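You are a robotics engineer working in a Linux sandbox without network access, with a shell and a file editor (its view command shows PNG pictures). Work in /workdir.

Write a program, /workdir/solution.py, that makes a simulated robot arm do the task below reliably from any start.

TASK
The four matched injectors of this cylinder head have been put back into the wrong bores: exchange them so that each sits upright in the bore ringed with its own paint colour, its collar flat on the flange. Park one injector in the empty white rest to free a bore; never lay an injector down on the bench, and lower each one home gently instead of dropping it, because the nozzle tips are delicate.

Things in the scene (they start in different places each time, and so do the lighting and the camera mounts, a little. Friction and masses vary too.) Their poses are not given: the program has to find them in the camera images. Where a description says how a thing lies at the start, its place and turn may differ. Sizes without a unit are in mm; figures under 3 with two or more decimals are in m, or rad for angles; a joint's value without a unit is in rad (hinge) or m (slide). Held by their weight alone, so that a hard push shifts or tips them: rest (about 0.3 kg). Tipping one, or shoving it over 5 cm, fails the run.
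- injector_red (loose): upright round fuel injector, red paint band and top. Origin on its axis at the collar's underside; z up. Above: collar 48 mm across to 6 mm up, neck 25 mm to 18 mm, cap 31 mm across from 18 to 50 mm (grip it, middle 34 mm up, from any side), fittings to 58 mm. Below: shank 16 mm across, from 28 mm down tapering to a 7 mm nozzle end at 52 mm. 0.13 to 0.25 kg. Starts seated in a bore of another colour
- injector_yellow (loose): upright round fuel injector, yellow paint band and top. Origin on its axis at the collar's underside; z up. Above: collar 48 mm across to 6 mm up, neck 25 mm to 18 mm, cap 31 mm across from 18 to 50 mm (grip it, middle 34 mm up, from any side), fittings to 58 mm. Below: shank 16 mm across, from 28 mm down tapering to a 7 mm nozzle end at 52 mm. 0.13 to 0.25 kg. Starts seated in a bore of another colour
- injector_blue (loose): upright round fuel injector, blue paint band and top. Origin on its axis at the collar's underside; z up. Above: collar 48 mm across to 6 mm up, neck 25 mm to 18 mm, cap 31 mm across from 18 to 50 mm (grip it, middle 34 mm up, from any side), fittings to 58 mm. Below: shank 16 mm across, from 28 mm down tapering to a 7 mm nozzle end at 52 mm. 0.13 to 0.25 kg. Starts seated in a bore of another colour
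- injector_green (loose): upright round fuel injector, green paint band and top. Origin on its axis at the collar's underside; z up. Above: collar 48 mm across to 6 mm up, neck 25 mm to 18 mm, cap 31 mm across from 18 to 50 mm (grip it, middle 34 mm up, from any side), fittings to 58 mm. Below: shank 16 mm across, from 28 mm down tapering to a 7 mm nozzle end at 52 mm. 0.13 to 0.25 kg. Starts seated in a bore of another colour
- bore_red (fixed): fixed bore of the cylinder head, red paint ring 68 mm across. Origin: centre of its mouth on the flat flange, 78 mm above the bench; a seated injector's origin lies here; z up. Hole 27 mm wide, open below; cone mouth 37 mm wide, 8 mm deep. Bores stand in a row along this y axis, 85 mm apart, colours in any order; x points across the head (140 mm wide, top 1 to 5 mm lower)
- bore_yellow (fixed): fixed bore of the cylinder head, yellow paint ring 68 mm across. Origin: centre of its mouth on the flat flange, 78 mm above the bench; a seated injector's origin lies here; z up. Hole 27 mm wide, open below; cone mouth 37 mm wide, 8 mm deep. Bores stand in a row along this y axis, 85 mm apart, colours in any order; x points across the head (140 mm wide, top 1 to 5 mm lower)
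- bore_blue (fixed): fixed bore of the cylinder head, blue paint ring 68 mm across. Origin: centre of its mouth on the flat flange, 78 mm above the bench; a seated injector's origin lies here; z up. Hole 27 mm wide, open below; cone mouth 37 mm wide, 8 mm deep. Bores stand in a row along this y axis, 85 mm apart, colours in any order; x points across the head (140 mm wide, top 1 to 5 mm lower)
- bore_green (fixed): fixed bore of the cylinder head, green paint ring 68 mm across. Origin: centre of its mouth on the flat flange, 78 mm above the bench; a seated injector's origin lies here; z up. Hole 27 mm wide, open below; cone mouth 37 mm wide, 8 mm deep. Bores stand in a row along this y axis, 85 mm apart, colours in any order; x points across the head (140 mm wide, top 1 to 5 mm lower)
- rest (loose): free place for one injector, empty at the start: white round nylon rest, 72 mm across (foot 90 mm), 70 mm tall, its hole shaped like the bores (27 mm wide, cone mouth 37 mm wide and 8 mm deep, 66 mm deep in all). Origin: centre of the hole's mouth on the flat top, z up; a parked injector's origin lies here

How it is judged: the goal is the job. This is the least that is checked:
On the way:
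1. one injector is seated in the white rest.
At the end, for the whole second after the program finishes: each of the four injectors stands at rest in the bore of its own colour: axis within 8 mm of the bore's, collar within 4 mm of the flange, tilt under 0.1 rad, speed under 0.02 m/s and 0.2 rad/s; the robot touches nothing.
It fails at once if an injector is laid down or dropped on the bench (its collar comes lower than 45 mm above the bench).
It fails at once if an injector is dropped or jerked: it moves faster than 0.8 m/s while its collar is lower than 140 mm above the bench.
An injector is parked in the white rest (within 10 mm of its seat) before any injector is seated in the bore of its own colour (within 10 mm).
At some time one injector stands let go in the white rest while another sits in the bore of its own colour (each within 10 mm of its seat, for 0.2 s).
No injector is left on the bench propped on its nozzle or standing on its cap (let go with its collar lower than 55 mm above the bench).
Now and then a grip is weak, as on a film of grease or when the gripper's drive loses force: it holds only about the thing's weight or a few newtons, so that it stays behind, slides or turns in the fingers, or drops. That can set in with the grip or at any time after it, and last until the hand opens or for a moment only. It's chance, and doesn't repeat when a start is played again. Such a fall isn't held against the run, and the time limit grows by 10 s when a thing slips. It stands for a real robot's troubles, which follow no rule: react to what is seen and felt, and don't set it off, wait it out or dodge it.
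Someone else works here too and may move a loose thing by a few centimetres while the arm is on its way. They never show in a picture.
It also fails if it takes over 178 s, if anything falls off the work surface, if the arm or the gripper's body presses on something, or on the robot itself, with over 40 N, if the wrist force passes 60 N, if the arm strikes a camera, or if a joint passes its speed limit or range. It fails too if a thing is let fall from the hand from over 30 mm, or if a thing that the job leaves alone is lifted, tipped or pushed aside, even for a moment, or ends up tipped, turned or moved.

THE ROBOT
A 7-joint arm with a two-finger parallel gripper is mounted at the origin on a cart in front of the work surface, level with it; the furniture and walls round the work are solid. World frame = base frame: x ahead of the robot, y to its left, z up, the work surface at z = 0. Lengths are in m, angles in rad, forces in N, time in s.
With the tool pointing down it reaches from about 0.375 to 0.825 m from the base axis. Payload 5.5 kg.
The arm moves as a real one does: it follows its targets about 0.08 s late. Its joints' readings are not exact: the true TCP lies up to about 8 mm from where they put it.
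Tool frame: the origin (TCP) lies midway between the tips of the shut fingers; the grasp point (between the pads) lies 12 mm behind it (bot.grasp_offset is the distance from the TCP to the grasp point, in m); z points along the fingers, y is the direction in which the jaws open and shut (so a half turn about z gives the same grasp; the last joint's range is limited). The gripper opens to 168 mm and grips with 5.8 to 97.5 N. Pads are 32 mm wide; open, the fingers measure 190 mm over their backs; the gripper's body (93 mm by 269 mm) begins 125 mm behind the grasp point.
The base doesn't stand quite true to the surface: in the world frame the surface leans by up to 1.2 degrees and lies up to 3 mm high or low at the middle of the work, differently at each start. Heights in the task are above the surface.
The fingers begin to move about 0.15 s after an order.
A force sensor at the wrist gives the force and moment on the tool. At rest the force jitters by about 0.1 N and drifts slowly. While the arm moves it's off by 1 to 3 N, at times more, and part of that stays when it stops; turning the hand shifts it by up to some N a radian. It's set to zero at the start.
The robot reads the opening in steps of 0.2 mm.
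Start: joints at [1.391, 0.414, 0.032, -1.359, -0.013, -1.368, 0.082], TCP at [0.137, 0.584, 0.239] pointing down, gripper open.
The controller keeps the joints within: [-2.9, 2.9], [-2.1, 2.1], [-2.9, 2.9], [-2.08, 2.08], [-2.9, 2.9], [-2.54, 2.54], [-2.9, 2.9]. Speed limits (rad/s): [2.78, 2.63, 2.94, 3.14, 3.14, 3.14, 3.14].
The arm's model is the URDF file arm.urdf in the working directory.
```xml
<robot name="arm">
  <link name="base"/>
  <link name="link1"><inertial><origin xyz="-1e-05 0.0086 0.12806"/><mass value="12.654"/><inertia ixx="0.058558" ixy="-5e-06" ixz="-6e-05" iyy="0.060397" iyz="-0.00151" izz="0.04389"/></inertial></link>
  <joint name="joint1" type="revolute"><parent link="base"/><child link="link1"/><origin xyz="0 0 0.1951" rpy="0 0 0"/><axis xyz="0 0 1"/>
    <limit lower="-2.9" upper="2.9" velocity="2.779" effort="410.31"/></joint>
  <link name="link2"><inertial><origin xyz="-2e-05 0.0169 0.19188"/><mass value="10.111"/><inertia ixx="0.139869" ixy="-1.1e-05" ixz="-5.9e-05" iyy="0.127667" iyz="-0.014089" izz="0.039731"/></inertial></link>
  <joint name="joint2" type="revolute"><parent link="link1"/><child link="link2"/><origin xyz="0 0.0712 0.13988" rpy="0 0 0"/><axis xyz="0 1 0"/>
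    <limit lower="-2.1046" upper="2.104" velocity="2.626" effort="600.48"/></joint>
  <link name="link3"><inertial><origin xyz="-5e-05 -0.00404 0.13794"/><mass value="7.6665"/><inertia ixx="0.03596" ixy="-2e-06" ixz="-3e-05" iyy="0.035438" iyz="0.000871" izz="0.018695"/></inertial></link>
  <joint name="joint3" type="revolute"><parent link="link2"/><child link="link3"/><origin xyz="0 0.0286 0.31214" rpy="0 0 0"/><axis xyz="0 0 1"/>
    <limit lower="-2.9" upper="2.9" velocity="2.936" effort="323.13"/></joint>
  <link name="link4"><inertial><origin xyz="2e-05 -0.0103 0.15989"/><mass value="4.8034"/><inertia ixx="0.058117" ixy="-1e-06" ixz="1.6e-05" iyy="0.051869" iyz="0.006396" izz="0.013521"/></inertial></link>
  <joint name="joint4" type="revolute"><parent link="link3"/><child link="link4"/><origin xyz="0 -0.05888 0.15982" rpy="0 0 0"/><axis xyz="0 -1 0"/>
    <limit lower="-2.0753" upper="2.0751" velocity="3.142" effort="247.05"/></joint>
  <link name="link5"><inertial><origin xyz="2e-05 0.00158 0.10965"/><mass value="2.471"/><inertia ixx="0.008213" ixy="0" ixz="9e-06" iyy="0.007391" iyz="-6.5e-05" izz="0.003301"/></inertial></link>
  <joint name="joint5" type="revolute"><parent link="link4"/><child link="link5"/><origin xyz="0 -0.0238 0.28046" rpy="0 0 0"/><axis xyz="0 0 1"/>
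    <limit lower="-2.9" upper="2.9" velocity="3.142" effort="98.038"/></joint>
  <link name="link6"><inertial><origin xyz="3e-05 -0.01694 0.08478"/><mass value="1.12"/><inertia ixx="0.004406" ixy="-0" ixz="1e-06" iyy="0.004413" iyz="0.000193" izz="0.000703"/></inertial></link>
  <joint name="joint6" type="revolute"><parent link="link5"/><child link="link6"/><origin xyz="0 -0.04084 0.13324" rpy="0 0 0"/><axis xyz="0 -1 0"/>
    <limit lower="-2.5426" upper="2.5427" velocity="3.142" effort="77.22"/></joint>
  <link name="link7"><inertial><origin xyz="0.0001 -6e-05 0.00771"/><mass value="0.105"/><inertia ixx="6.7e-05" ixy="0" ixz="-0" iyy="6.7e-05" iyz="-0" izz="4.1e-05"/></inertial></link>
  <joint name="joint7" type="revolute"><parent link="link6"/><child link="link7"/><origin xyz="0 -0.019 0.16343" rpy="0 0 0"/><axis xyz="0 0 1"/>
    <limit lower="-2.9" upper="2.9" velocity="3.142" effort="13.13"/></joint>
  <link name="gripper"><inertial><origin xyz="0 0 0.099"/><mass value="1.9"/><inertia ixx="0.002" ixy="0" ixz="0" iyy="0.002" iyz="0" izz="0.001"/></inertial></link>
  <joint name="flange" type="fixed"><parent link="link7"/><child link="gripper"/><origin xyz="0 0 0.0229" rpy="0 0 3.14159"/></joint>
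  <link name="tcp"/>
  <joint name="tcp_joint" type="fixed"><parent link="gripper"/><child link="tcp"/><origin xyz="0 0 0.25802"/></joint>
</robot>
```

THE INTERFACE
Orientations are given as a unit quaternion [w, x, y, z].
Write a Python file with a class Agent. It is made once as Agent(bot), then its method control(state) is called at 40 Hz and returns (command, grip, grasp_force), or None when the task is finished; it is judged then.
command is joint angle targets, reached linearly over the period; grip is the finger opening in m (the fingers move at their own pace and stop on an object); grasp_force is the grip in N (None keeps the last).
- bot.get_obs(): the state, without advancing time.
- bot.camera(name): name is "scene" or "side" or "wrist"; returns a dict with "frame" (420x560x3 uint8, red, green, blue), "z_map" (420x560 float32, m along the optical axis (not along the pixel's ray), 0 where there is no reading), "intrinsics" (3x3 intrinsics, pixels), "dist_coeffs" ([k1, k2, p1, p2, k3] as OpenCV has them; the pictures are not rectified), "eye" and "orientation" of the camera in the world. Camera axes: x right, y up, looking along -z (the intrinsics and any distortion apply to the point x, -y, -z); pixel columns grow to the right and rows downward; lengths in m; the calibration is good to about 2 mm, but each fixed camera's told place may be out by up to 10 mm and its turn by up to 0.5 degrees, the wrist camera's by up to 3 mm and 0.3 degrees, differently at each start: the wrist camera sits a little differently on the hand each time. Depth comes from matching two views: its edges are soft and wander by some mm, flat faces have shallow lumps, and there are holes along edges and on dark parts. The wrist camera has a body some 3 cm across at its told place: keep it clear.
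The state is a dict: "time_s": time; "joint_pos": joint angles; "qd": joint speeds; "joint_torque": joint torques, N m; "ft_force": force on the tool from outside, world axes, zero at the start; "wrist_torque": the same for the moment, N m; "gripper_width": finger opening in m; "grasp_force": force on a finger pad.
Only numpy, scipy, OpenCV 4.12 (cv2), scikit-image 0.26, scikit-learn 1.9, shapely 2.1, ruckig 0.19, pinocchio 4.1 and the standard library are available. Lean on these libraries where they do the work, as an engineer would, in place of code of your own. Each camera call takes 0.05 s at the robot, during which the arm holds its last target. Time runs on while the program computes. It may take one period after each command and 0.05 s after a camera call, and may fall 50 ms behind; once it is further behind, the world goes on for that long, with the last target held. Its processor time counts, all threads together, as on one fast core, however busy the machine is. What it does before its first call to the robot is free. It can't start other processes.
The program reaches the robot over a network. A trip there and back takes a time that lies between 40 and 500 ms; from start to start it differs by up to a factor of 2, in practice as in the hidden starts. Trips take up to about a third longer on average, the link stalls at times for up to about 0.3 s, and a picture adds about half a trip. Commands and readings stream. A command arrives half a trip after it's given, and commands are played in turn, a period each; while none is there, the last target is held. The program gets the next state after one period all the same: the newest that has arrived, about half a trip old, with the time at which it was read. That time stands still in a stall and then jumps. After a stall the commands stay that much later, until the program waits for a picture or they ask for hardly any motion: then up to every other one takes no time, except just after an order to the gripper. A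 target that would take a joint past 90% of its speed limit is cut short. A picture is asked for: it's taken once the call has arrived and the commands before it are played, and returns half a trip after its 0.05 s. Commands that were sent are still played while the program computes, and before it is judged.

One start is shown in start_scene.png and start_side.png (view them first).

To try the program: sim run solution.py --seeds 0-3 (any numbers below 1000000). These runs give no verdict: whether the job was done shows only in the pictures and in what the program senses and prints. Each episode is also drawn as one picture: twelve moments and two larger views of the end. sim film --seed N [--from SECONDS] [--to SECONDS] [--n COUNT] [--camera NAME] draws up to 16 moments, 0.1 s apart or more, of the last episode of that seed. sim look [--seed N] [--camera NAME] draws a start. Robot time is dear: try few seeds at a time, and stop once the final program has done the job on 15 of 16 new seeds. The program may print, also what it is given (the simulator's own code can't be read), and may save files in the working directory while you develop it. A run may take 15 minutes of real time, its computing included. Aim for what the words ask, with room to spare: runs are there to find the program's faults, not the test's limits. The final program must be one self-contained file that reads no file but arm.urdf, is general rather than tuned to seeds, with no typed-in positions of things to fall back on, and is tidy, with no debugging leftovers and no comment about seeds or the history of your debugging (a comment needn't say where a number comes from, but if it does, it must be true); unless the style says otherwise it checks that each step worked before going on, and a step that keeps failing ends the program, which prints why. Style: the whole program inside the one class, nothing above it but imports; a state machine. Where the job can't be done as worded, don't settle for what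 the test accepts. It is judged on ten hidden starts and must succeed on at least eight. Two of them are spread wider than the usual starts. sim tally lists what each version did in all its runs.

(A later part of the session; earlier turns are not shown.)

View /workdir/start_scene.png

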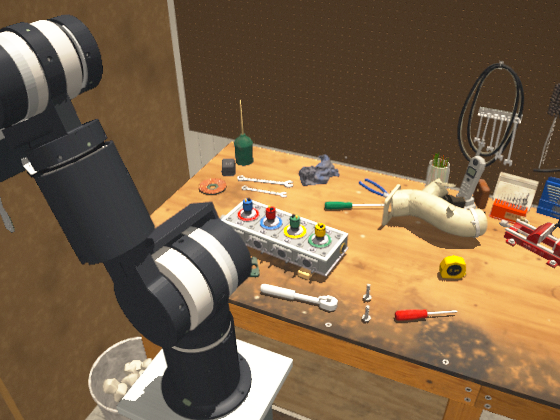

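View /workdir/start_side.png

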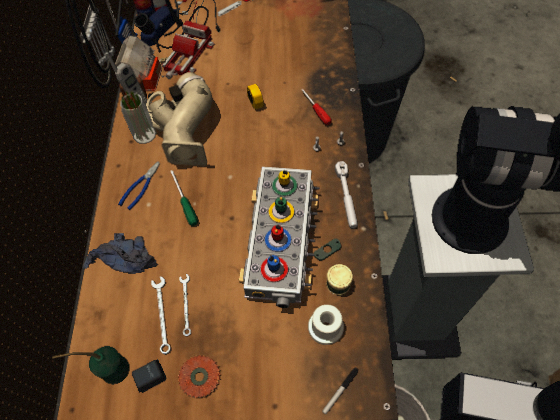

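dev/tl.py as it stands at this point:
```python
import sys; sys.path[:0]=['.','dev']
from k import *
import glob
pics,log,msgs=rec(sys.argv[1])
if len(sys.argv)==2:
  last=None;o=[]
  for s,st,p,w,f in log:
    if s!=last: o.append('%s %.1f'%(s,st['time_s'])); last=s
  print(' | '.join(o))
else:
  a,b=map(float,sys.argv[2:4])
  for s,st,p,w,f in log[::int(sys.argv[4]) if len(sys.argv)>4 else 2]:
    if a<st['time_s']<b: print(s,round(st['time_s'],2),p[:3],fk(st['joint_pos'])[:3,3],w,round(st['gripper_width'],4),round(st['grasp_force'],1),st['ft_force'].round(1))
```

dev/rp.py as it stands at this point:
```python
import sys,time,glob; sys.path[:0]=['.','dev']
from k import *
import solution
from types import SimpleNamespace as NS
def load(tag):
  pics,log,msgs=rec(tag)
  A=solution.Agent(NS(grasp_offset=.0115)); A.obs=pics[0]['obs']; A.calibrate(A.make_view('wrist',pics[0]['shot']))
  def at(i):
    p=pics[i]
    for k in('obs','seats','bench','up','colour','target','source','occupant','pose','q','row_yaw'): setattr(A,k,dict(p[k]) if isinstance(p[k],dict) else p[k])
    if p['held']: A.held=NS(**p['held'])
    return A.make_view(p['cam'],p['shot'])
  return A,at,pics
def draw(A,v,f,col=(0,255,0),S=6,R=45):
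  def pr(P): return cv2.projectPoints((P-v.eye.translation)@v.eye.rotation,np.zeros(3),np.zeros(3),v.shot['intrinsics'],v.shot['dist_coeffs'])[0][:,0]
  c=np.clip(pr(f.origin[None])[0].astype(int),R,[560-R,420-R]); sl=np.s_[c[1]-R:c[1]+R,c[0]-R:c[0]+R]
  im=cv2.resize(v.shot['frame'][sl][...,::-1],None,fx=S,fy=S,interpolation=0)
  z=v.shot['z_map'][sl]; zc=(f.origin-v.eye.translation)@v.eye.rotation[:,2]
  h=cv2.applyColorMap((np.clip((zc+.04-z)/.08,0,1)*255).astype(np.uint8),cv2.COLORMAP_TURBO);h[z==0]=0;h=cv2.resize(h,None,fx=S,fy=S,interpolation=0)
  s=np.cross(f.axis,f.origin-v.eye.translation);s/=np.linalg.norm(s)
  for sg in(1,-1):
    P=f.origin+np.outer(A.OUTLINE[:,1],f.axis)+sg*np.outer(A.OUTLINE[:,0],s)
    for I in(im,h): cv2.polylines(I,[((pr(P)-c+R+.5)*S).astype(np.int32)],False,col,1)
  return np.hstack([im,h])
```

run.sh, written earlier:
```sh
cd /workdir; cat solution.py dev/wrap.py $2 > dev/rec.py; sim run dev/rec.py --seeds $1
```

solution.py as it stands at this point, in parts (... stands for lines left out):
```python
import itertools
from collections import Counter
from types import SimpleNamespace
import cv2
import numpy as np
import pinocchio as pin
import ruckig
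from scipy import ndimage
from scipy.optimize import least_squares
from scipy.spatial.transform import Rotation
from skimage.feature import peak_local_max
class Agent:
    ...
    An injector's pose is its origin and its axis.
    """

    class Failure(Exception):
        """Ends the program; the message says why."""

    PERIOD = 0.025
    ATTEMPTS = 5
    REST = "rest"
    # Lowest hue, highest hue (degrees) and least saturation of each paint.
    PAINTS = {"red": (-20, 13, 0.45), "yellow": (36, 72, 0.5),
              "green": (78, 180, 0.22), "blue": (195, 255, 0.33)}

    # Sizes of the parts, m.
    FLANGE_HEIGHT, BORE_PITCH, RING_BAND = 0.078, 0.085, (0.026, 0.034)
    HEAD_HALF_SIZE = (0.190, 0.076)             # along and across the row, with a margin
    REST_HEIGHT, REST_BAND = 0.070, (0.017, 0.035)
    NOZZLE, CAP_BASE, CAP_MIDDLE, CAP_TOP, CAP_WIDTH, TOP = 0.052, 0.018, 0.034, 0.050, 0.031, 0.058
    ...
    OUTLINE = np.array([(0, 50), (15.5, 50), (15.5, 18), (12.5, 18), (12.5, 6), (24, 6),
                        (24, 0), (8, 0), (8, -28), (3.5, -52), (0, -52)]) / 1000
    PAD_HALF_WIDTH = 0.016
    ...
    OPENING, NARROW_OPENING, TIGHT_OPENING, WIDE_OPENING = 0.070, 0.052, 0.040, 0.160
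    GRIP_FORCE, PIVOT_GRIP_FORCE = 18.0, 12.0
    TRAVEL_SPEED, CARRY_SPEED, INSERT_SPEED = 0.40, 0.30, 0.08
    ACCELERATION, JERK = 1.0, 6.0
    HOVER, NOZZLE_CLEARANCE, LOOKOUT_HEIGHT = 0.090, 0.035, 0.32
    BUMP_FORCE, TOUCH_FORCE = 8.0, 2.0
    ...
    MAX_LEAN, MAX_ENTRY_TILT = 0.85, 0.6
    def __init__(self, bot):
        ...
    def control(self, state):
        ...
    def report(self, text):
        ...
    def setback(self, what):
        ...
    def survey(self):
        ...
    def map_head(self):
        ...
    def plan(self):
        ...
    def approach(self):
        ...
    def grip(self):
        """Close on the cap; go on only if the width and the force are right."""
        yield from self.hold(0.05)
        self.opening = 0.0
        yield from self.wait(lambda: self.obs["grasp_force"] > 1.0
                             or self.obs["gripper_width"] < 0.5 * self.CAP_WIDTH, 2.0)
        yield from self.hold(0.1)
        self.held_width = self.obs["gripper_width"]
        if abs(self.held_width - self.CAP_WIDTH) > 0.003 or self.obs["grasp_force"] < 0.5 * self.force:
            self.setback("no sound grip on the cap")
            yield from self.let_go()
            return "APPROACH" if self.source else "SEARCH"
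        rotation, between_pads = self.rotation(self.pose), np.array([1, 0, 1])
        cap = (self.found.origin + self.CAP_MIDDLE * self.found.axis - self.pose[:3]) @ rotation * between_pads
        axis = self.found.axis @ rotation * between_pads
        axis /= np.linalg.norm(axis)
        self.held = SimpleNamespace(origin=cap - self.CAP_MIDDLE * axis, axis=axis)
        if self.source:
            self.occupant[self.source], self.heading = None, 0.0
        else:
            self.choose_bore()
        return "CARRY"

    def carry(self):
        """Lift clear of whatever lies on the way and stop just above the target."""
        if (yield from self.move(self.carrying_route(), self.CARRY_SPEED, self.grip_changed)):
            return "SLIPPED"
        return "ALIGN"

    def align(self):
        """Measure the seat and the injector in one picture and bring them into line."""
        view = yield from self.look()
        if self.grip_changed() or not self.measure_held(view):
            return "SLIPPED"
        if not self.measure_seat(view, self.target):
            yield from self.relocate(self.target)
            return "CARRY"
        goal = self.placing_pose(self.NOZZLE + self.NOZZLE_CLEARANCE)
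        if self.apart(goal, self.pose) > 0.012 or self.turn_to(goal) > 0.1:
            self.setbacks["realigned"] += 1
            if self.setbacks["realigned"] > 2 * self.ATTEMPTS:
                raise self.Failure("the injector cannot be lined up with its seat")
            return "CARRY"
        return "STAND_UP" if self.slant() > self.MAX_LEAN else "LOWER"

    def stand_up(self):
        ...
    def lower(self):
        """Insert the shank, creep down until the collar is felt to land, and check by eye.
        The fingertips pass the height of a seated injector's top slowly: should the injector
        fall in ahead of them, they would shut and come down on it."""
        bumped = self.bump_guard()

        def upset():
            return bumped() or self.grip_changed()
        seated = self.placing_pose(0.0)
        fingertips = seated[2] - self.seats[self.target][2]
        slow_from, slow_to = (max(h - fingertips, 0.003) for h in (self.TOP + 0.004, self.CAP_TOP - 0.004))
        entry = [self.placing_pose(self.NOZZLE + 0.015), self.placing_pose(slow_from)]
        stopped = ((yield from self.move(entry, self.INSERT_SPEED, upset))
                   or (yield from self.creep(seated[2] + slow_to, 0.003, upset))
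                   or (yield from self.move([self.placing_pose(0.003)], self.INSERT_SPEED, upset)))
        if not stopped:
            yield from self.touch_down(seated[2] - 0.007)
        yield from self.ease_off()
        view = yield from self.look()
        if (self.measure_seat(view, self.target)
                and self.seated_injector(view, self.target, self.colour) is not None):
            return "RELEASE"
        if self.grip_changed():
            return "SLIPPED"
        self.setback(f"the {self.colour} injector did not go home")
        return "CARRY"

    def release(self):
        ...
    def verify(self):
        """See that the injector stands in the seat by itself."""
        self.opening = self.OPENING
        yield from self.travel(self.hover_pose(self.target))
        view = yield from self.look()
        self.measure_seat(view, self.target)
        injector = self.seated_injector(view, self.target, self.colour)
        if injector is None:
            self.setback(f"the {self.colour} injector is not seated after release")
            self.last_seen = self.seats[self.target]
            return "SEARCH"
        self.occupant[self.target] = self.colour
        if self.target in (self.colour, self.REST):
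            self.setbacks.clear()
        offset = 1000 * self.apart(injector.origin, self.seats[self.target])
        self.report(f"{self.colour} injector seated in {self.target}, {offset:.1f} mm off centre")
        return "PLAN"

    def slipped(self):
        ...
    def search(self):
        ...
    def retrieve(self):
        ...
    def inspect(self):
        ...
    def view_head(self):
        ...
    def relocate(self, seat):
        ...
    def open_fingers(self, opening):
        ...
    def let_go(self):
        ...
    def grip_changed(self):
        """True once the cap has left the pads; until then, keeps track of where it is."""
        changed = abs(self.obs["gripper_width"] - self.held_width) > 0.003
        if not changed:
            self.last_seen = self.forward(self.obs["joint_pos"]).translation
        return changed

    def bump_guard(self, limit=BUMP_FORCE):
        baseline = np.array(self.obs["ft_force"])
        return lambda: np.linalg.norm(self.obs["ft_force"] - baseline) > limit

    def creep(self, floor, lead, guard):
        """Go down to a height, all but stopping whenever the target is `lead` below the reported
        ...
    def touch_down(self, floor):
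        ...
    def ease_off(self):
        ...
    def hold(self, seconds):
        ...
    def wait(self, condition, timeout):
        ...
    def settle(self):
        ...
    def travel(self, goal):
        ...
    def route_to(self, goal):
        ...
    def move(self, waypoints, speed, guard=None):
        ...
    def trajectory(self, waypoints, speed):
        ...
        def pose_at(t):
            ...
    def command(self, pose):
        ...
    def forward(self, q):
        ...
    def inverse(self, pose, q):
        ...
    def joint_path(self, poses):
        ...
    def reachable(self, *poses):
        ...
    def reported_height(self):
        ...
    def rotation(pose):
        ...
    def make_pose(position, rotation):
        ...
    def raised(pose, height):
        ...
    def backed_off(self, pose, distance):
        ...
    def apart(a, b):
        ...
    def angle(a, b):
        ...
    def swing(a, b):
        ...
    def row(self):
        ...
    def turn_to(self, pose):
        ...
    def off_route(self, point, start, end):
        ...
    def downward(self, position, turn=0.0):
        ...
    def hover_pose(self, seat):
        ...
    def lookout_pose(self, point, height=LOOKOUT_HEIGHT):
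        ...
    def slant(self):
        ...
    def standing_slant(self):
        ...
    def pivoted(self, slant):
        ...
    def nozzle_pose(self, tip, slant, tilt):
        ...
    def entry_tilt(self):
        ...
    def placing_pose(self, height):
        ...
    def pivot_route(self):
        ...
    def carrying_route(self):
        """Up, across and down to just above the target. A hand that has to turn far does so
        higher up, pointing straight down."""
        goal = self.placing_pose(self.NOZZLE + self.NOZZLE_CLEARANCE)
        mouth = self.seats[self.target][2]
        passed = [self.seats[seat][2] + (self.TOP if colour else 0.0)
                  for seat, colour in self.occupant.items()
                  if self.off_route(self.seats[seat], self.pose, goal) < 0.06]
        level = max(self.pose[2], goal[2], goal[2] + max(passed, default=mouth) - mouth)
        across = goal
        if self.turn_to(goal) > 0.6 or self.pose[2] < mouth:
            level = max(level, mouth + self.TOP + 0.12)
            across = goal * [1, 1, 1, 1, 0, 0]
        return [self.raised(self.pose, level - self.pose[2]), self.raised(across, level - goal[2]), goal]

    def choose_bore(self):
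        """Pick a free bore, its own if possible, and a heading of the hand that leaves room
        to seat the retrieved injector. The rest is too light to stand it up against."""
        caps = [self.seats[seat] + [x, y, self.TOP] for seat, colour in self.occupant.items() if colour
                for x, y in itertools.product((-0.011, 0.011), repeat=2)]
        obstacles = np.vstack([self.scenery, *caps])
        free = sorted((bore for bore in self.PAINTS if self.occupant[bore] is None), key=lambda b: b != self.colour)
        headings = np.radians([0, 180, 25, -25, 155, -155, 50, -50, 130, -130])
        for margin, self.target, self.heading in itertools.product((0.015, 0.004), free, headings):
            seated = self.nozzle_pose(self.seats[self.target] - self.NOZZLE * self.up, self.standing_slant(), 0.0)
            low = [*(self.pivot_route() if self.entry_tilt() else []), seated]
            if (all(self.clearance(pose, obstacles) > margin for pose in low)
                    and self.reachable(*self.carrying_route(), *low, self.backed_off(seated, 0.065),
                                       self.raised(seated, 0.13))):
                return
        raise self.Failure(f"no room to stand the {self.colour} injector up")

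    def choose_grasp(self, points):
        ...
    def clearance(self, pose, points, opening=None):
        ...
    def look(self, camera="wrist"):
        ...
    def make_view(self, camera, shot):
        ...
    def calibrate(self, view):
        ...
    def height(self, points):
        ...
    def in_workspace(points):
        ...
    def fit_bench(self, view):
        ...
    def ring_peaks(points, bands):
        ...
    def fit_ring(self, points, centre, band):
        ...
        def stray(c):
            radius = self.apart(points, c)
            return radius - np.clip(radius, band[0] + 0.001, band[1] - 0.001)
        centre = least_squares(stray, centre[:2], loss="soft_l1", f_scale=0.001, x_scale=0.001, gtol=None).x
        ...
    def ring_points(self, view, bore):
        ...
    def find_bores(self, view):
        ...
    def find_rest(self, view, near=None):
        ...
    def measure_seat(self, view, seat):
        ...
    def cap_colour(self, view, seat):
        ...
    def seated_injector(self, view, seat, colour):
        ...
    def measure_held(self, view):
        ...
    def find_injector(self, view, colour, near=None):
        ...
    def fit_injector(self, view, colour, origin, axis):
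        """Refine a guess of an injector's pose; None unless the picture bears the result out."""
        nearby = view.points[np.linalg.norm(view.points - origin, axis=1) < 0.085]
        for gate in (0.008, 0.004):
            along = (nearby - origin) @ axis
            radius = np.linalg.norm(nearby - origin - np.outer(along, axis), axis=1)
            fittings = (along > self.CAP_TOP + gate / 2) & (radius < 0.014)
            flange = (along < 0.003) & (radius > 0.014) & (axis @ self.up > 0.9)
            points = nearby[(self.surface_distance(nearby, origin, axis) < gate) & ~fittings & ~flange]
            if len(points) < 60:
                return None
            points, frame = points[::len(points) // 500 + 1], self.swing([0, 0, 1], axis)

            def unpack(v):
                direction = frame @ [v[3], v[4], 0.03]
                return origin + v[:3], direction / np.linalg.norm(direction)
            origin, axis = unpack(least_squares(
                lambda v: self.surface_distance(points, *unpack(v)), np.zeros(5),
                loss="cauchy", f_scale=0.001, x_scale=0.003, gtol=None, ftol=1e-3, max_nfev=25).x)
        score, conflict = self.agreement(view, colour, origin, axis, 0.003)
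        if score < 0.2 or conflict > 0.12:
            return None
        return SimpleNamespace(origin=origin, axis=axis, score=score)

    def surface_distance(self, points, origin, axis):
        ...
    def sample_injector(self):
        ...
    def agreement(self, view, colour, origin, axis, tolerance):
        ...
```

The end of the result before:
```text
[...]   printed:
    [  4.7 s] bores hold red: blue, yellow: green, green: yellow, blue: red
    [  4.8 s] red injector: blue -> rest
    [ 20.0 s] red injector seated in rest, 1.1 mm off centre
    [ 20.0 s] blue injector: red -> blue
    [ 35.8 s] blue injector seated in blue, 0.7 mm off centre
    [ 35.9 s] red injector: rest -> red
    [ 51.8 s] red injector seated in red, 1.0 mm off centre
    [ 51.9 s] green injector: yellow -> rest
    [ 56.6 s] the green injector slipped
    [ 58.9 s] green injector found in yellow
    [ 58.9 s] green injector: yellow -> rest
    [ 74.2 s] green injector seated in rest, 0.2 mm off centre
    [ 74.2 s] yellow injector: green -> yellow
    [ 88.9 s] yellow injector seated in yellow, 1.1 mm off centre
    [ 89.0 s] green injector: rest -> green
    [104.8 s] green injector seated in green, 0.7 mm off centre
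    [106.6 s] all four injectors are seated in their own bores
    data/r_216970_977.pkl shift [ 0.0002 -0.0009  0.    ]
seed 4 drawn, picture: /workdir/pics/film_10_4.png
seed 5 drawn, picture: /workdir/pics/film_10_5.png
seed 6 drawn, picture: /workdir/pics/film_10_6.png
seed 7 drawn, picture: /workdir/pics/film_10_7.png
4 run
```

```bash
cd /workdir; python3 - <<'E'
s=open('solution.py').read()
def rep(a,b):
    global s
    assert s.count(a)==1,a
    s=s.replace(a,b)
rep('''            return radius - np.clip(radius, band[0] + 0.001, band[1] - 0.001)
        centre = least_squares(stray, centre[:2], loss="soft_l1", f_scale=0.001, x_scale=0.001, gtol=None).x''',
'''            return 1000 * (radius - np.clip(radius, band[0] + 0.001, band[1] - 0.001))
        centre = least_squares(stray, centre[:2], loss="soft_l1", x_scale=0.001).x''')
rep('''lambda v: self.surface_distance(points, *unpack(v)), np.zeros(5),
                loss="cauchy", f_scale=0.001, x_scale=0.003, gtol=None, ftol=1e-3, max_nfev=25).x)''','''lambda v: 1000 * self.surface_distance(points, *unpack(v)), np.zeros(5),
                loss="cauchy", x_scale=0.003, ftol=1e-3, max_nfev=25).x)''')
open('solution.py','w').write(s)
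E
python3 dev/tl.py 216942 | cut -c1-600; python3 dev/tl.py 216942 12.4 20 6; python3 dev/tl.py 216949 52 53 2;  python3 dev/tl.py 216970 55.8 56.8 2
cat > dev/t4.py <<'E'
from rp import *
import collections
for tag in sys.argv[1:]:
  A,at,pics=load(tag); R=collections.defaultdict(list); op=A.ring_peaks; oa=A.agreement
  def rp(p,b):
    r=op(p,b); S.append([x[1] for x in r]); return r
  def ag(*a):
    r=oa(*a); G.append(r); return r
  A.ring_peaks=rp; A.agreement=ag
  for i,p in enumerate(pics):
    S=[];G=[]; st=p['state']
    if st in('APPROACH','ALIGN','LOWER','VERIFY'):
      v=at(i); seat=A.source if st=='APPROACH' else A.target; old=A.seats[seat]; A.measure_seat(v,seat)
      if seat=='rest': R[st+' rest'].append(((S[0]+[0,0])[0],(S[0]+[0,0])[1],A.apart(old,A.seats[seat])*1000))
      else: R[st+' ring'].append((len(A.ring_points(v,seat)),A.apart(old,A.seats[seat])*1000))
      if st=='ALIGN':
        f=A.fit_injector(v,A.colour,v.tool.act(A.held.origin),v.tool.rotation@A.held.axis)
        R[st].append((*G[0],A.angle(f.axis,v.tool.rotation@A.held.axis),*(1000*(v.tool.actInv(f.origin)-A.held.origin))))
      else:
        f=A.fit_injector(v,A.colour,A.seats[seat],A.up)
        if f: R[st].append((*G[0],A.angle(f.axis,A.up),1000*A.apart(f.origin,A.seats[seat]),1000*(f.origin-A.seats[seat])[2]))
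        else: print('NOFIT',i,st,G)
    if st=='INSPECT':
      v=at(i);A.seats.update(A.find_bores(v))
      for c in A.PAINTS:
        G=[];f=A.fit_injector(v,c,A.seats[c],A.up); R[st].append((*G[0],A.angle(f.axis,A.up),1000*A.apart(f.origin,A.seats[c]),1000*(f.origin-A.seats[c])[2]))
  print(tag)
  for k in sorted(R): print('  %-14s'%k,np.min(R[k],0).round(2),np.max(R[k],0).round(2))
E
python3 dev/t4.py 216942 216949 216941 216970
```

```text
SURVEY 0.0 | MAP 0.8 | PLAN 4.8 | APPROACH 5.3 | GRIP 8.9 | CARRY 9.7 | ALIGN 12.2 | LOWER 12.4 | RELEASE 18.9 | VERIFY 20.6 | PLAN 21.1 | APPROACH 21.6 | GRIP 25.8 | CARRY 26.6 | ALIGN 28.7 | LOWER 28.9 | RELEASE 35.7 | VERIFY 37.3 | PLAN 37.9 | APPROACH 38.5 | GRIP 42.3 | CARRY 43.1 | ALIGN 46.6 | LOWER 46.8 | RELEASE 53.6 | VERIFY 55.2 | PLAN 55.8 | APPROACH 56.3 | GRIP 59.2 | CARRY 60.0 | ALIGN 63.2 | LOWER 63.4 | RELEASE 70.1 | VERIFY 71.8 | PLAN 72.3 | APPROACH 72.8 | GRIP 77.3 | CARRY 78.0 | ALIGN 80.2 | LOWER 80.3 | RELEASE 87.2 | VERIFY 88.9 | PLAN 89.5 | APPROACH 90.0 | GRIP 94.0 | C
LOWER 12.86 [0.4949 0.3858 0.1811] [0.4947 0.3856 0.1816] 0.0 0.0306 18.0 [ 0.1  0.1 -1.5]
LOWER 13.02 [0.4943 0.3842 0.1729] [0.4947 0.3857 0.1814] 0.0 0.0306 18.0 [-0.   0.2 -1.4]
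LOWER 13.17 [0.4935 0.3818 0.1611] [0.4947 0.3858 0.1814] 0.0 0.0306 18.0 [-0.1  0.1 -1.5]
LOWER 13.32 [0.4929 0.3801 0.1511] [0.4957 0.3861 0.1788] 0.0 0.0306 18.0 [0.3 1.1 0.5]
LOWER 13.47 [0.4926 0.38   0.1402] [0.4937 0.3827 0.166 ] 0.0 0.0306 18.0 [ 0.  -0.3 -1.5]
LOWER 13.62 [0.4923 0.38   0.1289] [0.4925 0.3801 0.154 ] 0.0 0.0306 18.0 [-0.3  0.3 -2.4]
LOWER 13.76 [0.4922 0.38   0.1259] [0.4928 0.3801 0.1454] 0.0 0.0306 18.0 [-0.3 -0.4 -1.2]
LOWER 13.91 [0.4922 0.38   0.1258] [0.4924 0.38   0.1333] 0.0 0.0306 18.0 [ 0.1  0.2 -2.1]
LOWER 14.07 [0.4922 0.38   0.1239] [0.4913 0.3792 0.1247] 0.0 0.0306 18.0 [ 0.1 -0.1 -2.6]
LOWER 14.22 [0.4922 0.38   0.1212] [0.4916 0.3795 0.1245] 0.0 0.0306 18.0 [ 0.  -0.  -1.4]
LOWER 14.37 [0.4922 0.38   0.1211] [0.4924 0.3801 0.1245] 0.0 0.0306 18.0 [ 0.3  0.1 -1.1]
LOWER 14.52 [0.4922 0.38   0.1201] [0.4928 0.3804 0.1232] 0.0 0.0306 18.0 [ 0.1 -0.  -1.1]
LOWER 14.66 [0.4922 0.38   0.1186] [0.4925 0.3799 0.1217] 0.0 0.0306 18.0 [ 0.1 -0.1 -1.5]
LOWER 14.82 [0.4922 0.38   0.1176] [0.4927 0.3799 0.121 ] 0.0 0.0306 18.0 [ 0.1 -0.1 -1.4]
LOWER 14.97 [0.4922 0.38   0.1158] [0.4924 0.3797 0.1189] 0.0 0.0306 18.0 [-0.1 -0.  -1.9]
LOWER 15.1 [0.4922 0.38   0.1148] [0.4923 0.3795 0.1179] 0.0 0.0306 18.0 [-0.  -0.2 -1.6]
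LOWER 15.27 [0.4922 0.38   0.1134] [0.4926 0.3797 0.1166] 0.0 0.0306 18.0 [ 0.1 -0.1 -1.4]
LOWER 15.42 [0.4922 0.38   0.1115] [0.4923 0.3795 0.1147] 0.0 0.0306 18.0 [-0.  -0.1 -1.5]
LOWER 15.57 [0.4922 0.38   0.1105] [0.4925 0.3797 0.1139] 0.0 0.0306 18.0 [ 0.  -0.1 -1.2]
LOWER 15.72 [0.4922 0.38   0.1095] [0.4925 0.3797 0.1121] 0.0 0.0306 18.0 [ 0.  -0.2 -1.5]
LOWER 15.85 [0.492  0.3799 0.1046] [0.4921 0.3797 0.1107] 0.0 0.0306 18.0 [-0.1 -0.2 -1.4]
LOWER 16.02 [0.4915 0.3799 0.093 ] [0.4922 0.3801 0.1098] 0.0 0.0306 18.0 [-0.  -0.1 -1.6]
LOWER 16.17 [0.4913 0.3799 0.088 ] [0.4926 0.3804 0.1077] 0.0 0.0306 18.0 [-0.   0.3 -0.6]
LOWER 16.3 [0.4913 0.3799 0.088 ] [0.4922 0.3803 0.0992] 0.0 0.0306 18.0 [ 0.  -0.2 -1.4]
LOWER 16.47 [0.4913 0.3799 0.088 ] [0.4901 0.379  0.0871] 0.0 0.0306 18.0 [-0.5 -0.2 -2.8]
LOWER 16.62 [0.4913 0.3799 0.088 ] [0.4901 0.379  0.0862] 0.0 0.0306 18.0 [-1.  -0.4  4.5]
LOWER 16.76 [0.4913 0.3799 0.088 ] [0.4902 0.379  0.0862] 0.0 0.0306 18.0 [-0.8 -0.4  4.5]
LOWER 16.92 [0.4913 0.3799 0.088 ] [0.4903 0.379  0.0862] 0.0 0.0306 18.0 [-0.9 -0.1  3.6]
LOWER 17.06 [0.4913 0.3799 0.088 ] [0.4904 0.3791 0.0866] 0.0 0.0306 18.0 [ 0.1  0.1 -1.6]
LOWER 17.22 [0.4913 0.3799 0.0873] [0.4906 0.3793 0.0872] 0.0 0.0306 18.0 [ 0.   0.  -1.3]
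LOWER 17.37 [0.4913 0.3799 0.0864] [0.4907 0.3794 0.0875] 0.0 0.0306 18.0 [ 0.   0.1 -1.5]
LOWER 17.52 [0.4913 0.3799 0.0862] [0.4911 0.3797 0.0875] 0.0 0.0306 18.0 [ 0.1  0.2 -1.5]
LOWER 17.65 [0.4913 0.3799 0.0861] [0.4916 0.3802 0.0875] 0.0 0.0306 18.0 [ 0.2  0.  -1.6]
LOWER 17.82 [0.4913 0.3799 0.0859] [0.4919 0.3804 0.0875] 0.0 0.0306 18.0 [ 0.2  0.1 -1.6]
LOWER 17.95 [0.4913 0.3799 0.0858] [0.492  0.3805 0.0875] 0.0 0.0306 18.0 [ 0.2  0.1 -1.6]
LOWER 18.12 [0.4913 0.3799 0.0856] [0.4921 0.3806 0.0875] 0.0 0.0306 18.0 [ 0.3  0.  -1.6]
LOWER 18.27 [0.4913 0.3799 0.0855] [0.4921 0.3806 0.0871] 0.0 0.0306 18.0 [ 0.2 -0.2 -1.7]
LOWER 18.42 [0.4913 0.3799 0.0853] [0.4919 0.3805 0.0864] 0.0 0.0306 18.0 [ 0.1 -0.2 -1.6]
LOWER 18.55 [0.4913 0.3799 0.0858] [0.492  0.3805 0.0862] 0.0 0.0306 18.0 [-0.3  0.6  2.4]
LOWER 18.72 [0.4913 0.3799 0.0862] [0.492  0.3806 0.0861] 0.0 0.0306 18.0 [-1.   0.5  4.6]
LOWER 18.87 [0.4913 0.3799 0.0862] [0.492  0.3806 0.086 ] 0.0 0.0306 18.0 [-2.1  1.4 11.4]
RELEASE 19.45 [0.4913 0.3799 0.0862] [0.492  0.3806 0.086 ] 0.052 0.0306 18.0 [-2.2  1.4 11.2]
RELEASE 19.6 [0.4913 0.3799 0.0862] [0.492  0.3806 0.086 ] 0.052 0.0306 18.0 [-2.2  1.4 11.3]
RELEASE 19.74 [0.4913 0.3799 0.0862] [0.492  0.3805 0.0859] 0.052 0.0321 0.0 [-0.6 -0.6 -0.7]
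RELEASE 19.91 [0.4913 0.3799 0.0872] [0.492  0.3805 0.086 ] 0.052 0.0509 0.0 [-0. -0. -0.]
GRIP 52.02 [ 0.633  -0.0466  0.091 ] [ 0.6322 -0.0465  0.0898] 0.0 0.0306 18.0 [0.1 0.  0.3]
CARRY 52.06 [ 0.633  -0.0466  0.0911] [ 0.6322 -0.0464  0.0898] 0.0 0.0306 18.0 [-0.  -0.1  0.4]
CARRY 52.11 [ 0.633  -0.0466  0.0915] [ 0.6323 -0.0464  0.0898] 0.0 0.0306 18.0 [-0.   0.   0.2]
CARRY 52.16 [ 0.633  -0.0466  0.093 ] [ 0.6322 -0.0465  0.0898] 0.0 0.0307 7.3 [-0.1  0.   0.4]
CARRY 52.21 [ 0.633  -0.0466  0.0964] [ 0.6322 -0.0464  0.0898] 0.0 0.0309 4.0 [-0.1 -0.1 -0.2]
CARRY 52.26 [ 0.633  -0.0466  0.1022] [ 0.6323 -0.0465  0.0899] 0.0 0.0309 3.7 [-0.5 -0.2 -0.4]
CARRY 52.31 [ 0.633  -0.0466  0.1106] [ 0.6323 -0.0465  0.0901] 0.0 0.0309 3.6 [-0.4 -0.1 -0.4]
CARRY 52.37 [ 0.633  -0.0466  0.1214] [ 0.6325 -0.0465  0.0904] 0.0 0.0309 3.6 [-0.2 -0.  -0.4]
CARRY 52.41 [ 0.633  -0.0466  0.1343] [ 0.6326 -0.0465  0.0907] 0.0 0.0309 3.6 [-0.5  0.  -0.7]
CARRY 52.45 [ 0.633  -0.0466  0.1486] [ 0.633  -0.0465  0.0915] 0.0 0.0309 3.6 [ 0.6  0.1 -1.7]
CARRY 52.52 [ 0.633  -0.0466  0.1635] [ 0.6324 -0.0465  0.0955] 0.0 0.0309 3.6 [ 0.  -0.6 -2.6]
CARRY 52.57 [ 0.633  -0.0466  0.1785] [ 0.6318 -0.0466  0.1016] 0.0 0.0309 3.6 [-0.3 -0.9 -3.4]
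CARRY 52.61 [ 0.633  -0.0466  0.193 ] [ 0.6317 -0.0467  0.1089] 0.0 0.0307 3.6 [-1.6 -0.9 -3.1]
CARRY 52.67 [ 0.633  -0.0466  0.2062] [ 0.632  -0.0469  0.1221] 0.0 0.0286 0.0 [ 0.2 -0.3 -2.4]
CARRY 52.72 [ 0.633  -0.0466  0.2148] [ 0.6324 -0.0471  0.1357] 0.0 0.0106 0.0 [ 0.3  0.2 -2.1]
CARRY 52.77 [ 0.633  -0.0464  0.219 ] [ 0.633  -0.0473  0.1508] 0.0 0.0037 0.0 [-1.3  0.1 -0.6]
CARRY 52.82 [ 0.633  -0.0464  0.2198] [ 0.6336 -0.0475  0.1666] 0.0 0.0013 0.0 [-0.5  0.2  0.2]
SLIPPED 52.86 [ 0.633  -0.0464  0.2198] [ 0.634  -0.0477  0.1797] 0.0 0.0005 0.0 [ 0.1 -0.1  0.8]
SLIPPED 52.9 [ 0.633  -0.0464  0.2198] [ 0.6345 -0.0478  0.1924] 0.0 0.0005 0.0 [-0.4  0.5  1.3]
SLIPPED 52.97 [ 0.633  -0.0464  0.2198] [ 0.6356 -0.0481  0.2102] 0.0 0.0005 0.0 [-0.3  0.1  2.1]
CARRY 55.83 [ 0.5199 -0.0124  0.0975] [ 0.5193 -0.0128  0.0963] 0.0 0.0306 18.0 [0.5 0.1 2.7]
CARRY 55.88 [ 0.5199 -0.0124  0.099 ] [ 0.5193 -0.0128  0.0963] 0.0 0.0306 18.0 [ 0.7 -0.   1.2]
CARRY 55.93 [ 0.5199 -0.0124  0.1024] [ 0.5193 -0.0128  0.0963] 0.0 0.0306 18.0 [ 0.7 -0.   1. ]
CARRY 55.98 [ 0.5199 -0.0124  0.1082] [ 0.5193 -0.0128  0.0963] 0.0 0.0306 18.0 [ 0.7 -0.   1. ]
CARRY 56.02 [ 0.5199 -0.0124  0.1166] [ 0.5193 -0.0128  0.0963] 0.0 0.0306 18.0 [0.9 0.  1.1]
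CARRY 56.08 [ 0.5199 -0.0124  0.1274] [ 0.5193 -0.0128  0.0963] 0.0 0.0306 18.0 [ 0.7 -0.   1. ]
CARRY 56.12 [ 0.5199 -0.0124  0.1403] [ 0.5193 -0.0128  0.0963] 0.0 0.0306 18.0 [0.7 0.  0.6]
CARRY 56.18 [ 0.5199 -0.0124  0.1546] [ 0.5194 -0.0127  0.0969] 0.0 0.0306 18.0 [ 1.1  0.1 -3.2]
CARRY 56.23 [ 0.5199 -0.0124  0.1696] [ 0.5186 -0.0128  0.0993] 0.0 0.0306 18.0 [ 0.3  0.  -3.9]
CARRY 56.28 [ 0.5199 -0.0124  0.1845] [ 0.5177 -0.0129  0.1045] 0.0 0.0306 18.0 [-0.5  0.6 -3.8]
CARRY 56.33 [ 0.5199 -0.0124  0.1989] [ 0.5179 -0.013   0.1125] 0.0 0.0304 18.0 [-0.3  0.4 -2.5]
CARRY 56.38 [ 0.5199 -0.0124  0.212 ] [ 0.5186 -0.0131  0.1223] 0.0 0.0297 17.6 [ 0.5  0.8 -3.3]
CARRY 56.43 [ 0.5199 -0.0123  0.2204] [ 0.5187 -0.0132  0.1343] 0.0 0.0124 0.0 [ 0.3  0.5 -1.7]
CARRY 56.48 [ 0.52   -0.0121  0.2246] [ 0.5194 -0.0133  0.148 ] 0.0 0.0044 0.0 [-0.5 -0.4 -0.8]
CARRY 56.53 [ 0.52   -0.0121  0.2253] [ 0.5201 -0.0133  0.1622] 0.0 0.0015 0.0 [-0.3 -0.4 -1.1]
SLIPPED 56.58 [ 0.52   -0.0121  0.2253] [ 0.5202 -0.0135  0.1771] 0.0 0.0005 0.0 [ 0.2 -0.8  0.1]
SLIPPED 56.63 [ 0.52   -0.0121  0.2253] [ 0.5207 -0.0136  0.1923] 0.0 0.0005 0.0 [ 0.4 -0.9 -0.2]
SLIPPED 56.68 [ 0.52   -0.0121  0.2253] [ 0.5215 -0.0136  0.2066] 0.0 0.0005 0.0 [-0.2 -0.6  1.9]
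SLIPPED 56.73 [ 0.52   -0.0121  0.2253] [ 0.5229 -0.0136  0.2184] 0.0 0.0005 0.0 [-0.1 -0.6  3.8]
216942
  ALIGN          [ 0.37  0.    0.02 -0.67 -0.81 -1.56] [ 0.42  0.01  0.03  1.24 -0.46 -1.38]
  ALIGN rest     [0.54 0.17 0.27] [0.58 0.18 5.76]
  ALIGN ring     [683.     0.13] [760.     0.26]
  APPROACH       [ 0.47  0.    0.01  0.33 -0.06] [0.53 0.01 0.03 1.21 0.15]
  APPROACH rest  [0.9  0.11 0.11] [0.91 0.12 0.64]
  APPROACH ring  [1146.      0.66] [1259.      3.03]
  INSPECT        [ 0.45  0.    0.01  0.16 -0.25] [0.5  0.03 0.04 1.12 0.11]
  LOWER          [0.36 0.   0.02 0.16 0.  ] [0.44 0.   0.03 0.77 0.22]
  LOWER rest     [0.44 0.21 0.3 ] [0.46 0.24 0.41]
  LOWER ring     [924.     0.14] [1017.      0.31]
  VERIFY         [ 0.48  0.    0.01  0.47 -0.1 ] [0.53 0.01 0.03 0.97 0.08]
  VERIFY rest    [0.88 0.1  0.7 ] [0.91 0.11 0.72]
  VERIFY ring    [1159.      0.25] [1291.      0.37]
216949
  ALIGN          [ 0.37  0.    0.02 -1.36 -1.01 -1.8 ] [ 0.42  0.    0.04  0.39 -0.09 -1.54]
  ALIGN rest     [0.51 0.17 1.02] [0.56 0.18 4.93]
  ALIGN ring     [679.     0.17] [713.     0.27]
  APPROACH       [ 0.48  0.    0.01  0.24 -0.03] [0.53 0.01 0.02 1.94 0.24]
  APPROACH rest  [0.93 0.11 0.12] [0.95 0.11 0.38]
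  APPROACH ring  [1176.      0.06] [1242.      3.15]
  INSPECT        [0.41 0.   0.02 1.28 0.09] [0.56 0.02 0.05 2.38 0.43]
  LOWER          [ 0.42  0.    0.01  0.34 -0.03] [0.47 0.   0.03 1.8  0.49]
  LOWER rest     [0.45 0.2  0.54] [0.46 0.21 1.04]
  LOWER ring     [905.     0.03] [949.     0.36]
  VERIFY         [ 0.48  0.    0.01  0.58 -0.14] [0.53 0.   0.02 1.32 0.15]
  VERIFY rest    [0.91 0.11 0.82] [0.93 0.11 1.09]
  VERIFY ring    [1198.     0.1] [1306.      0.32]
216941
  ALIGN          [ 0.39  0.    0.02 -1.17 -1.59 -1.62] [0.44 0.01 0.04 0.54 0.46 3.29]
  ALIGN rest     [0.4  0.16 0.49] [ 0.59  0.19 17.71]
  ALIGN ring     [694.     0.15] [762.    0.3]
  APPROACH       [ 0.48  0.    0.01  0.22 -0.11] [0.53 0.01 0.03 1.22 0.09]
  APPROACH rest  [0.92 0.1  0.15] [0.93 0.11 0.29]
  APPROACH ring  [1144.      0.86] [1238.      3.05]
  INSPECT        [ 0.46  0.01  0.01  0.48 -0.23] [0.52 0.02 0.04 2.48 0.37]
  LOWER          [ 0.43  0.    0.02  0.31 -0.  ] [0.45 0.   0.03 1.17 0.2 ]
  LOWER rest     [0.47 0.18 0.32] [0.48 0.23 0.52]
  LOWER ring     [932.     0.22] [1001.      0.42]
  VERIFY         [ 0.45  0.    0.02  0.51 -0.16] [ 0.53  0.01  0.03  1.92 -0.04]
  VERIFY rest    [0.93 0.   0.61] [0.94 0.1  0.62]
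  VERIFY ring    [1223.      0.21] [1298.      0.24]
216970
  ALIGN          [ 0.36  0.    0.02 -0.1  -1.42 -1.62] [0.42 0.01 0.04 0.71 0.17 0.89]
  ALIGN rest     [0.44 0.17 2.71] [ 0.56  0.21 10.99]
  ALIGN ring     [689.     0.13] [754.     0.32]
  APPROACH       [ 0.48  0.    0.02  0.61 -0.  ] [0.53 0.   0.03 3.   0.34]
  APPROACH rest  [0.9  0.11 0.05] [0.92 0.12 0.35]
  APPROACH ring  [1136.     0.2] [1263.      2.95]
  INSPECT        [ 0.44  0.01  0.01  0.34 -0.15] [0.51 0.03 0.04 2.06 0.23]
  LOWER          [ 0.41  0.    0.02  0.52 -0.07] [0.45 0.01 0.03 1.29 0.57]
  LOWER rest     [0.45 0.15 1.27] [0.46 0.17 1.28]
  LOWER ring     [951.     0.22] [988.     0.27]
  VERIFY         [ 0.5   0.    0.02  0.25 -0.03] [0.53 0.   0.03 1.15 0.47]
  VERIFY rest    [0.9  0.11 0.88] [0.93 0.13 1.23]
  VERIFY ring    [1191.     0.3] [1311.      0.46]
```

```bash
cd /workdir; python3 - <<'E'
s=open('solution.py').read()
def rep(a,b):
    global s
    assert s.count(a)==1,a
    s=s.replace(a,b)
def between(a,b,new):
    global s
    i=s.index(a); j=s.index(b,i); s=s[:i]+new+s[j:]
between('        """Lift clear of whatever','    def align(self','''        """Lift clear of whatever lies on the way and stop just above the target. A grip that
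        weakens while the injector is still over its old seat puts it back there."""
        def failing():
            over_source = self.source is not None and self.apart(self.pose, self.seats[self.source]) < 0.008
            return self.grip_changed() or (over_source and self.grip_weak())
        if not (yield from self.move(self.carrying_route(), self.CARRY_SPEED, failing)):
            return "ALIGN"
        yield from self.settle()
        if self.grip_changed():
            return "SLIPPED"
        self.setback(f"the grip on the {self.colour} injector has weakened")
        self.target = self.source
        return "LOWER" if self.pose[2] < self.placing_pose(self.NOZZLE)[2] else "ALIGN"

''')
rep('''> 0.003 or self.obs["grasp_force"] < 0.5 * self.force:''','''> 0.003 or self.grip_weak():''')
rep('''    def bump_guard(self''','''    def grip_weak(self):
        return self.obs["grasp_force"] < 0.5 * self.force

    def bump_guard(self''')
rep('''            self.setbacks["realigned"] += 1
            if self.setbacks["realigned"] > 2 * self.ATTEMPTS:
                raise self.Failure("the injector cannot be lined up with its seat")
''','''            self.setback(f"the {self.colour} injector is not over its seat")
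''')
rep('''        entry = [self.placing_pose(self.NOZZLE + 0.015), self.placing_pose(slow_from)]
''','''        entry = [self.placing_pose(height) for height in (self.NOZZLE + 0.015, slow_from)]
        entry = [pose for pose in entry if pose[2] < self.pose[2]] or [self.pose]
''')
rep("max(h - fingertips, 0.003) for h","max(h - fingertips, 0.004) for h")
rep("self.move([self.placing_pose(0.003)]","self.move([self.placing_pose(0.004)]")
rep("        if self.target in (self.colour, self.REST):\n","        if self.source not in (None, self.target):\n")
rep("if self.turn_to(goal) > 0.6 or self.pose[2] < mouth:","if self.turn_to(goal) > 0.6 or (self.source is None and self.apart(self.pose, goal) > 0.03):")
rep('''A hand that has to turn far does so
        higher up, pointing straight down."""''','''A hand that has to turn far, or that
        brings a fallen injector, crosses higher up and pointing straight down."""''')
rep('''        for margin, self.target, self.heading in itertools.product((0.015, 0.004), free, headings):
''','''        for margin, bore, heading in itertools.product((0.015, 0.004), free, headings):
            self.target, self.heading = bore, heading
''')
rep("    ATTEMPTS = 5","    ATTEMPTS = 6")
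open('solution.py','w').write(s)
E
cat > dev/drop.py <<'E'

_Rec = Agent
class Agent(_Rec):
    # dev only: injects faults to exercise the recovery
    def __init__(s,bot):
        super().__init__(bot); s.done=set(); s.burst=0; s.rng=np.random.default_rng(); s.mode=None; s.todo=['lower','weak','slide']; s.fake=0; s.air=0
    def control(s,st):
        if s.fake and s.state in('CARRY','LOWER'): st=dict(st,grasp_force=3.0)
        else: s.fake=0
        r=super().control(st)
        if r is None: return r
        key=(s.colour,s.target)
        if s.state=='GRIP' and s.source and s.mode is None and key not in s.done:
            if 'rest' not in(s.source,s.target) and s.air<2: s.mode='air'; s.air+=1
            elif s.todo: s.mode=s.todo.pop(0)
            s.done.add(key); s.u=s.rng.uniform()
        fire=False
        if s.mode=='air' and s.state=='CARRY':
            a,b=s.seats[s.source],s.seats[s.target]; fire=s.apart(s.pose,a)>(.1+.5*s.u)*s.apart(a,b)
            if fire: s.burst=10
        if s.mode=='lower' and s.state=='LOWER' and s.pose[2]-s.seats[s.target][2]<.075+.02*s.u: fire=True; s.burst=6
        if s.mode=='weak' and s.state=='CARRY' and s.pose[2]-s.seats[s.source][2]>.026: fire=True; s.fake=1
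        if s.mode=='slide' and s.state=='CARRY' and s.pose[2]-s.seats[s.source][2]>.07: fire=True; s.burst=6
        if fire: print('FAULT',s.mode,st['time_s'],s.pose.round(3)); s.mode=None
        if s.burst:
            s.burst-=1; return r[0],0.036,r[2]
        return r
E
bash dev/run.sh 8-10 dev/drop.py
```

```text
seed 8: ran (110.62 s, 0.81 s of it while the program computed)
  peaks (forces smoothed over 0.04 s; joint_speed as a share of its limit): {'wrist_N': 14.54, 'joint_speed': 0.51}; upsets: ['rest was moved 16 mm at 10.8 s']
  printed:
    [  4.9 s] bores hold red: blue, yellow: green, green: red, blue: yellow
    [  4.9 s] yellow injector: blue -> rest
    [ 12.0 s] the yellow injector is not over its seat
    FAULT lower 13.4917 [ 0.429  0.313  0.16   1.713 -0.004  0.016]
    [ 17.6 s] yellow injector seated in rest, 2.6 mm off centre
    [ 17.6 s] blue injector: red -> blue
    FAULT air 22.8333 [ 0.545 -0.05   0.184  1.713 -0.004  0.016]
    [ 23.7 s] the blue injector slipped
    [ 28.9 s] picking up the blue injector, tilted 100 degrees
    [ 36.5 s] the blue injector has to be stood up
    [ 50.1 s] blue injector seated in blue, 3.3 mm off centre
    [ 50.2 s] red injector: green -> red
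    FAULT air 54.625 [ 0.557 -0.128  0.184  1.713 -0.004  0.016]
    [ 55.5 s] the red injector slipped
    [ 58.0 s] red injector found in red
    [ 58.0 s] green injector: yellow -> green
    FAULT weak 62.1333 [ 0.574 -0.249  0.102  1.713 -0.004  0.016]
    [ 63.1 s] the grip on the green injector has weakened
    [ 68.8 s] green injector seated in yellow, 0.7 mm off centre
    [ 68.8 s] green injector: yellow -> green
    [ 82.0 s] green injector seated in green, 0.9 mm off centre
    [ 82.0 s] yellow injector: rest -> yellow
    FAULT slide 87.1083 [ 0.424  0.315  0.14   1.713 -0.004  0.016]
    [ 88.2 s] the yellow injector slipped
    [ 90.5 s] yellow injector found in rest
    [ 90.5 s] yellow injector: rest -> yellow
    [107.0 s] yellow injector seated in yellow, 0.5 mm off centre
    [109.0 s] all four injectors are seated in their own bores
    data/r_217356_368.pkl shift [ 0.0007 -0.0007  0.    ]
seed 9: ran (148.16 s, 1.82 s of it while the program computed)
  peaks (forces smoothed over 0.04 s; joint_speed as a share of its limit): {'wrist_N': 16.37, 'joint_speed': 0.6}; upsets: ['rest was moved 22 mm at 10.2 s']
  printed:
    [  4.7 s] bores hold red: blue, yellow: green, green: red, blue: yellow
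    [  4.7 s] blue injector: red -> rest
    [ 11.6 s] the blue injector is not over its seat
    FAULT lower 13.5083 [ 5.650e-01  3.180e-01  1.460e-01  1.718e+00 -1.000e-03  2.500e-02]
    [ 17.7 s] blue injector seated in rest, 1.6 mm off centre
    [ 17.7 s] red injector: green -> red
    FAULT air 23.3583 [ 5.620e-01 -8.200e-02  2.430e-01  1.718e+00 -1.000e-03  2.500e-02]
    [ 24.5 s] the red injector slipped
    [ 33.6 s] picking up the red injector, tilted 100 degrees
    [ 42.2 s] the red injector has to be stood up
    [ 56.1 s] red injector seated in red, 2.0 mm off centre
    [ 56.1 s] green injector: yellow -> green
    FAULT air 60.5833 [ 5.630e-01 -7.500e-02  1.850e-01  1.718e+00 -1.000e-03  2.500e-02]
    [ 61.9 s] the green injector slipped
    [ 68.3 s] picking up the green injector, tilted 100 degrees
    [ 81.4 s] the green injector has to be stood up
    [ 94.8 s] green injector seated in green, 1.5 mm off centre
    [ 94.9 s] yellow injector: blue -> yellow
    FAULT weak 98.7667 [ 5.480e-01  1.900e-02  1.020e-01  1.718e+00 -1.000e-03  2.500e-02]
    [ 99.8 s] the grip on the yellow injector has weakened
    [105.7 s] yellow injector seated in blue, 0.7 mm off centre
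    [105.7 s] yellow injector: blue -> yellow
    [119.7 s] yellow injector seated in yellow, 0.6 mm off centre
    [119.7 s] blue injector: rest -> blue
    FAULT slide 124.6417 [ 5.650e-01  3.220e-01  1.360e-01  1.718e+00 -1.000e-03  2.500e-02]
    [125.9 s] the blue injector slipped
    [128.2 s] blue injector found in rest
    [128.2 s] blue injector: rest -> blue
    [144.5 s] blue injector seated in blue, 0.3 mm off centre
    [146.5 s] all four injectors are seated in their own bores
    data/r_217434_296.pkl shift [-0.0003 -0.0029  0.    ]
seed 10: ran (117.52 s, 0.79 s of it while the program computed)
  peaks (forces smoothed over 0.04 s; joint_speed as a share of its limit): {'wrist_N': 15.0, 'joint_speed': 0.34}
  printed:
    [  4.9 s] bores hold red: blue, yellow: green, green: yellow, blue: red
    [  4.9 s] red injector: blue -> rest
    [ 10.2 s] the red injector slipped
    [ 12.7 s] red injector found in blue
    [ 12.7 s] red injector: blue -> rest
    [ 19.5 s] cannot see the rest seat
    FAULT lower 23.2083 [ 0.488  0.332  0.154  1.402 -0.006  0.029]
    [ 27.2 s] red injector seated in rest, 1.5 mm off centre
    [ 27.3 s] blue injector: red -> blue
    FAULT air 32.675 [ 0.629 -0.079  0.18   1.402 -0.006  0.029]
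    [ 33.7 s] the blue injector slipped
    [ 36.2 s] blue injector found in blue
    [ 36.3 s] red injector: rest -> red
    FAULT weak 41.35 [ 0.487  0.334  0.093  1.402 -0.006  0.029]
    [ 42.4 s] the grip on the red injector has weakened
    [ 48.0 s] red injector seated in rest, 1.0 mm off centre
    [ 48.1 s] red injector: rest -> red
    [ 62.9 s] red injector seated in red, 0.8 mm off centre
    [ 62.9 s] yellow injector: green -> rest
    FAULT slide 66.7667 [ 0.607 -0.199  0.142  1.402 -0.006  0.029]
    [ 68.0 s] the yellow injector slipped
    [ 70.3 s] yellow injector found in green
    [ 70.3 s] yellow injector: green -> rest
    [ 86.3 s] yellow injector seated in rest, 0.8 mm off centre
    [ 86.4 s] green injector: yellow -> green
    FAULT air 92.25 [ 0.603 -0.229  0.179  1.402 -0.006  0.029]
    [ 93.2 s] the green injector slipped
    [ 95.6 s] green injector found in green
    [ 95.7 s] yellow injector: rest -> yellow
    [113.7 s] yellow injector seated in yellow, 0.9 mm off centre
    [115.9 s] all four injectors are seated in their own bores
    data/r_217420_93.pkl shift [0.0018 0.0003 0.    ]
seed 8 drawn, picture: /workdir/pics/film_13_8.png
seed 9 drawn, picture: /workdir/pics/film_13_9.png
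seed 10 drawn, picture: /workdir/pics/film_13_10.png
3 run
```

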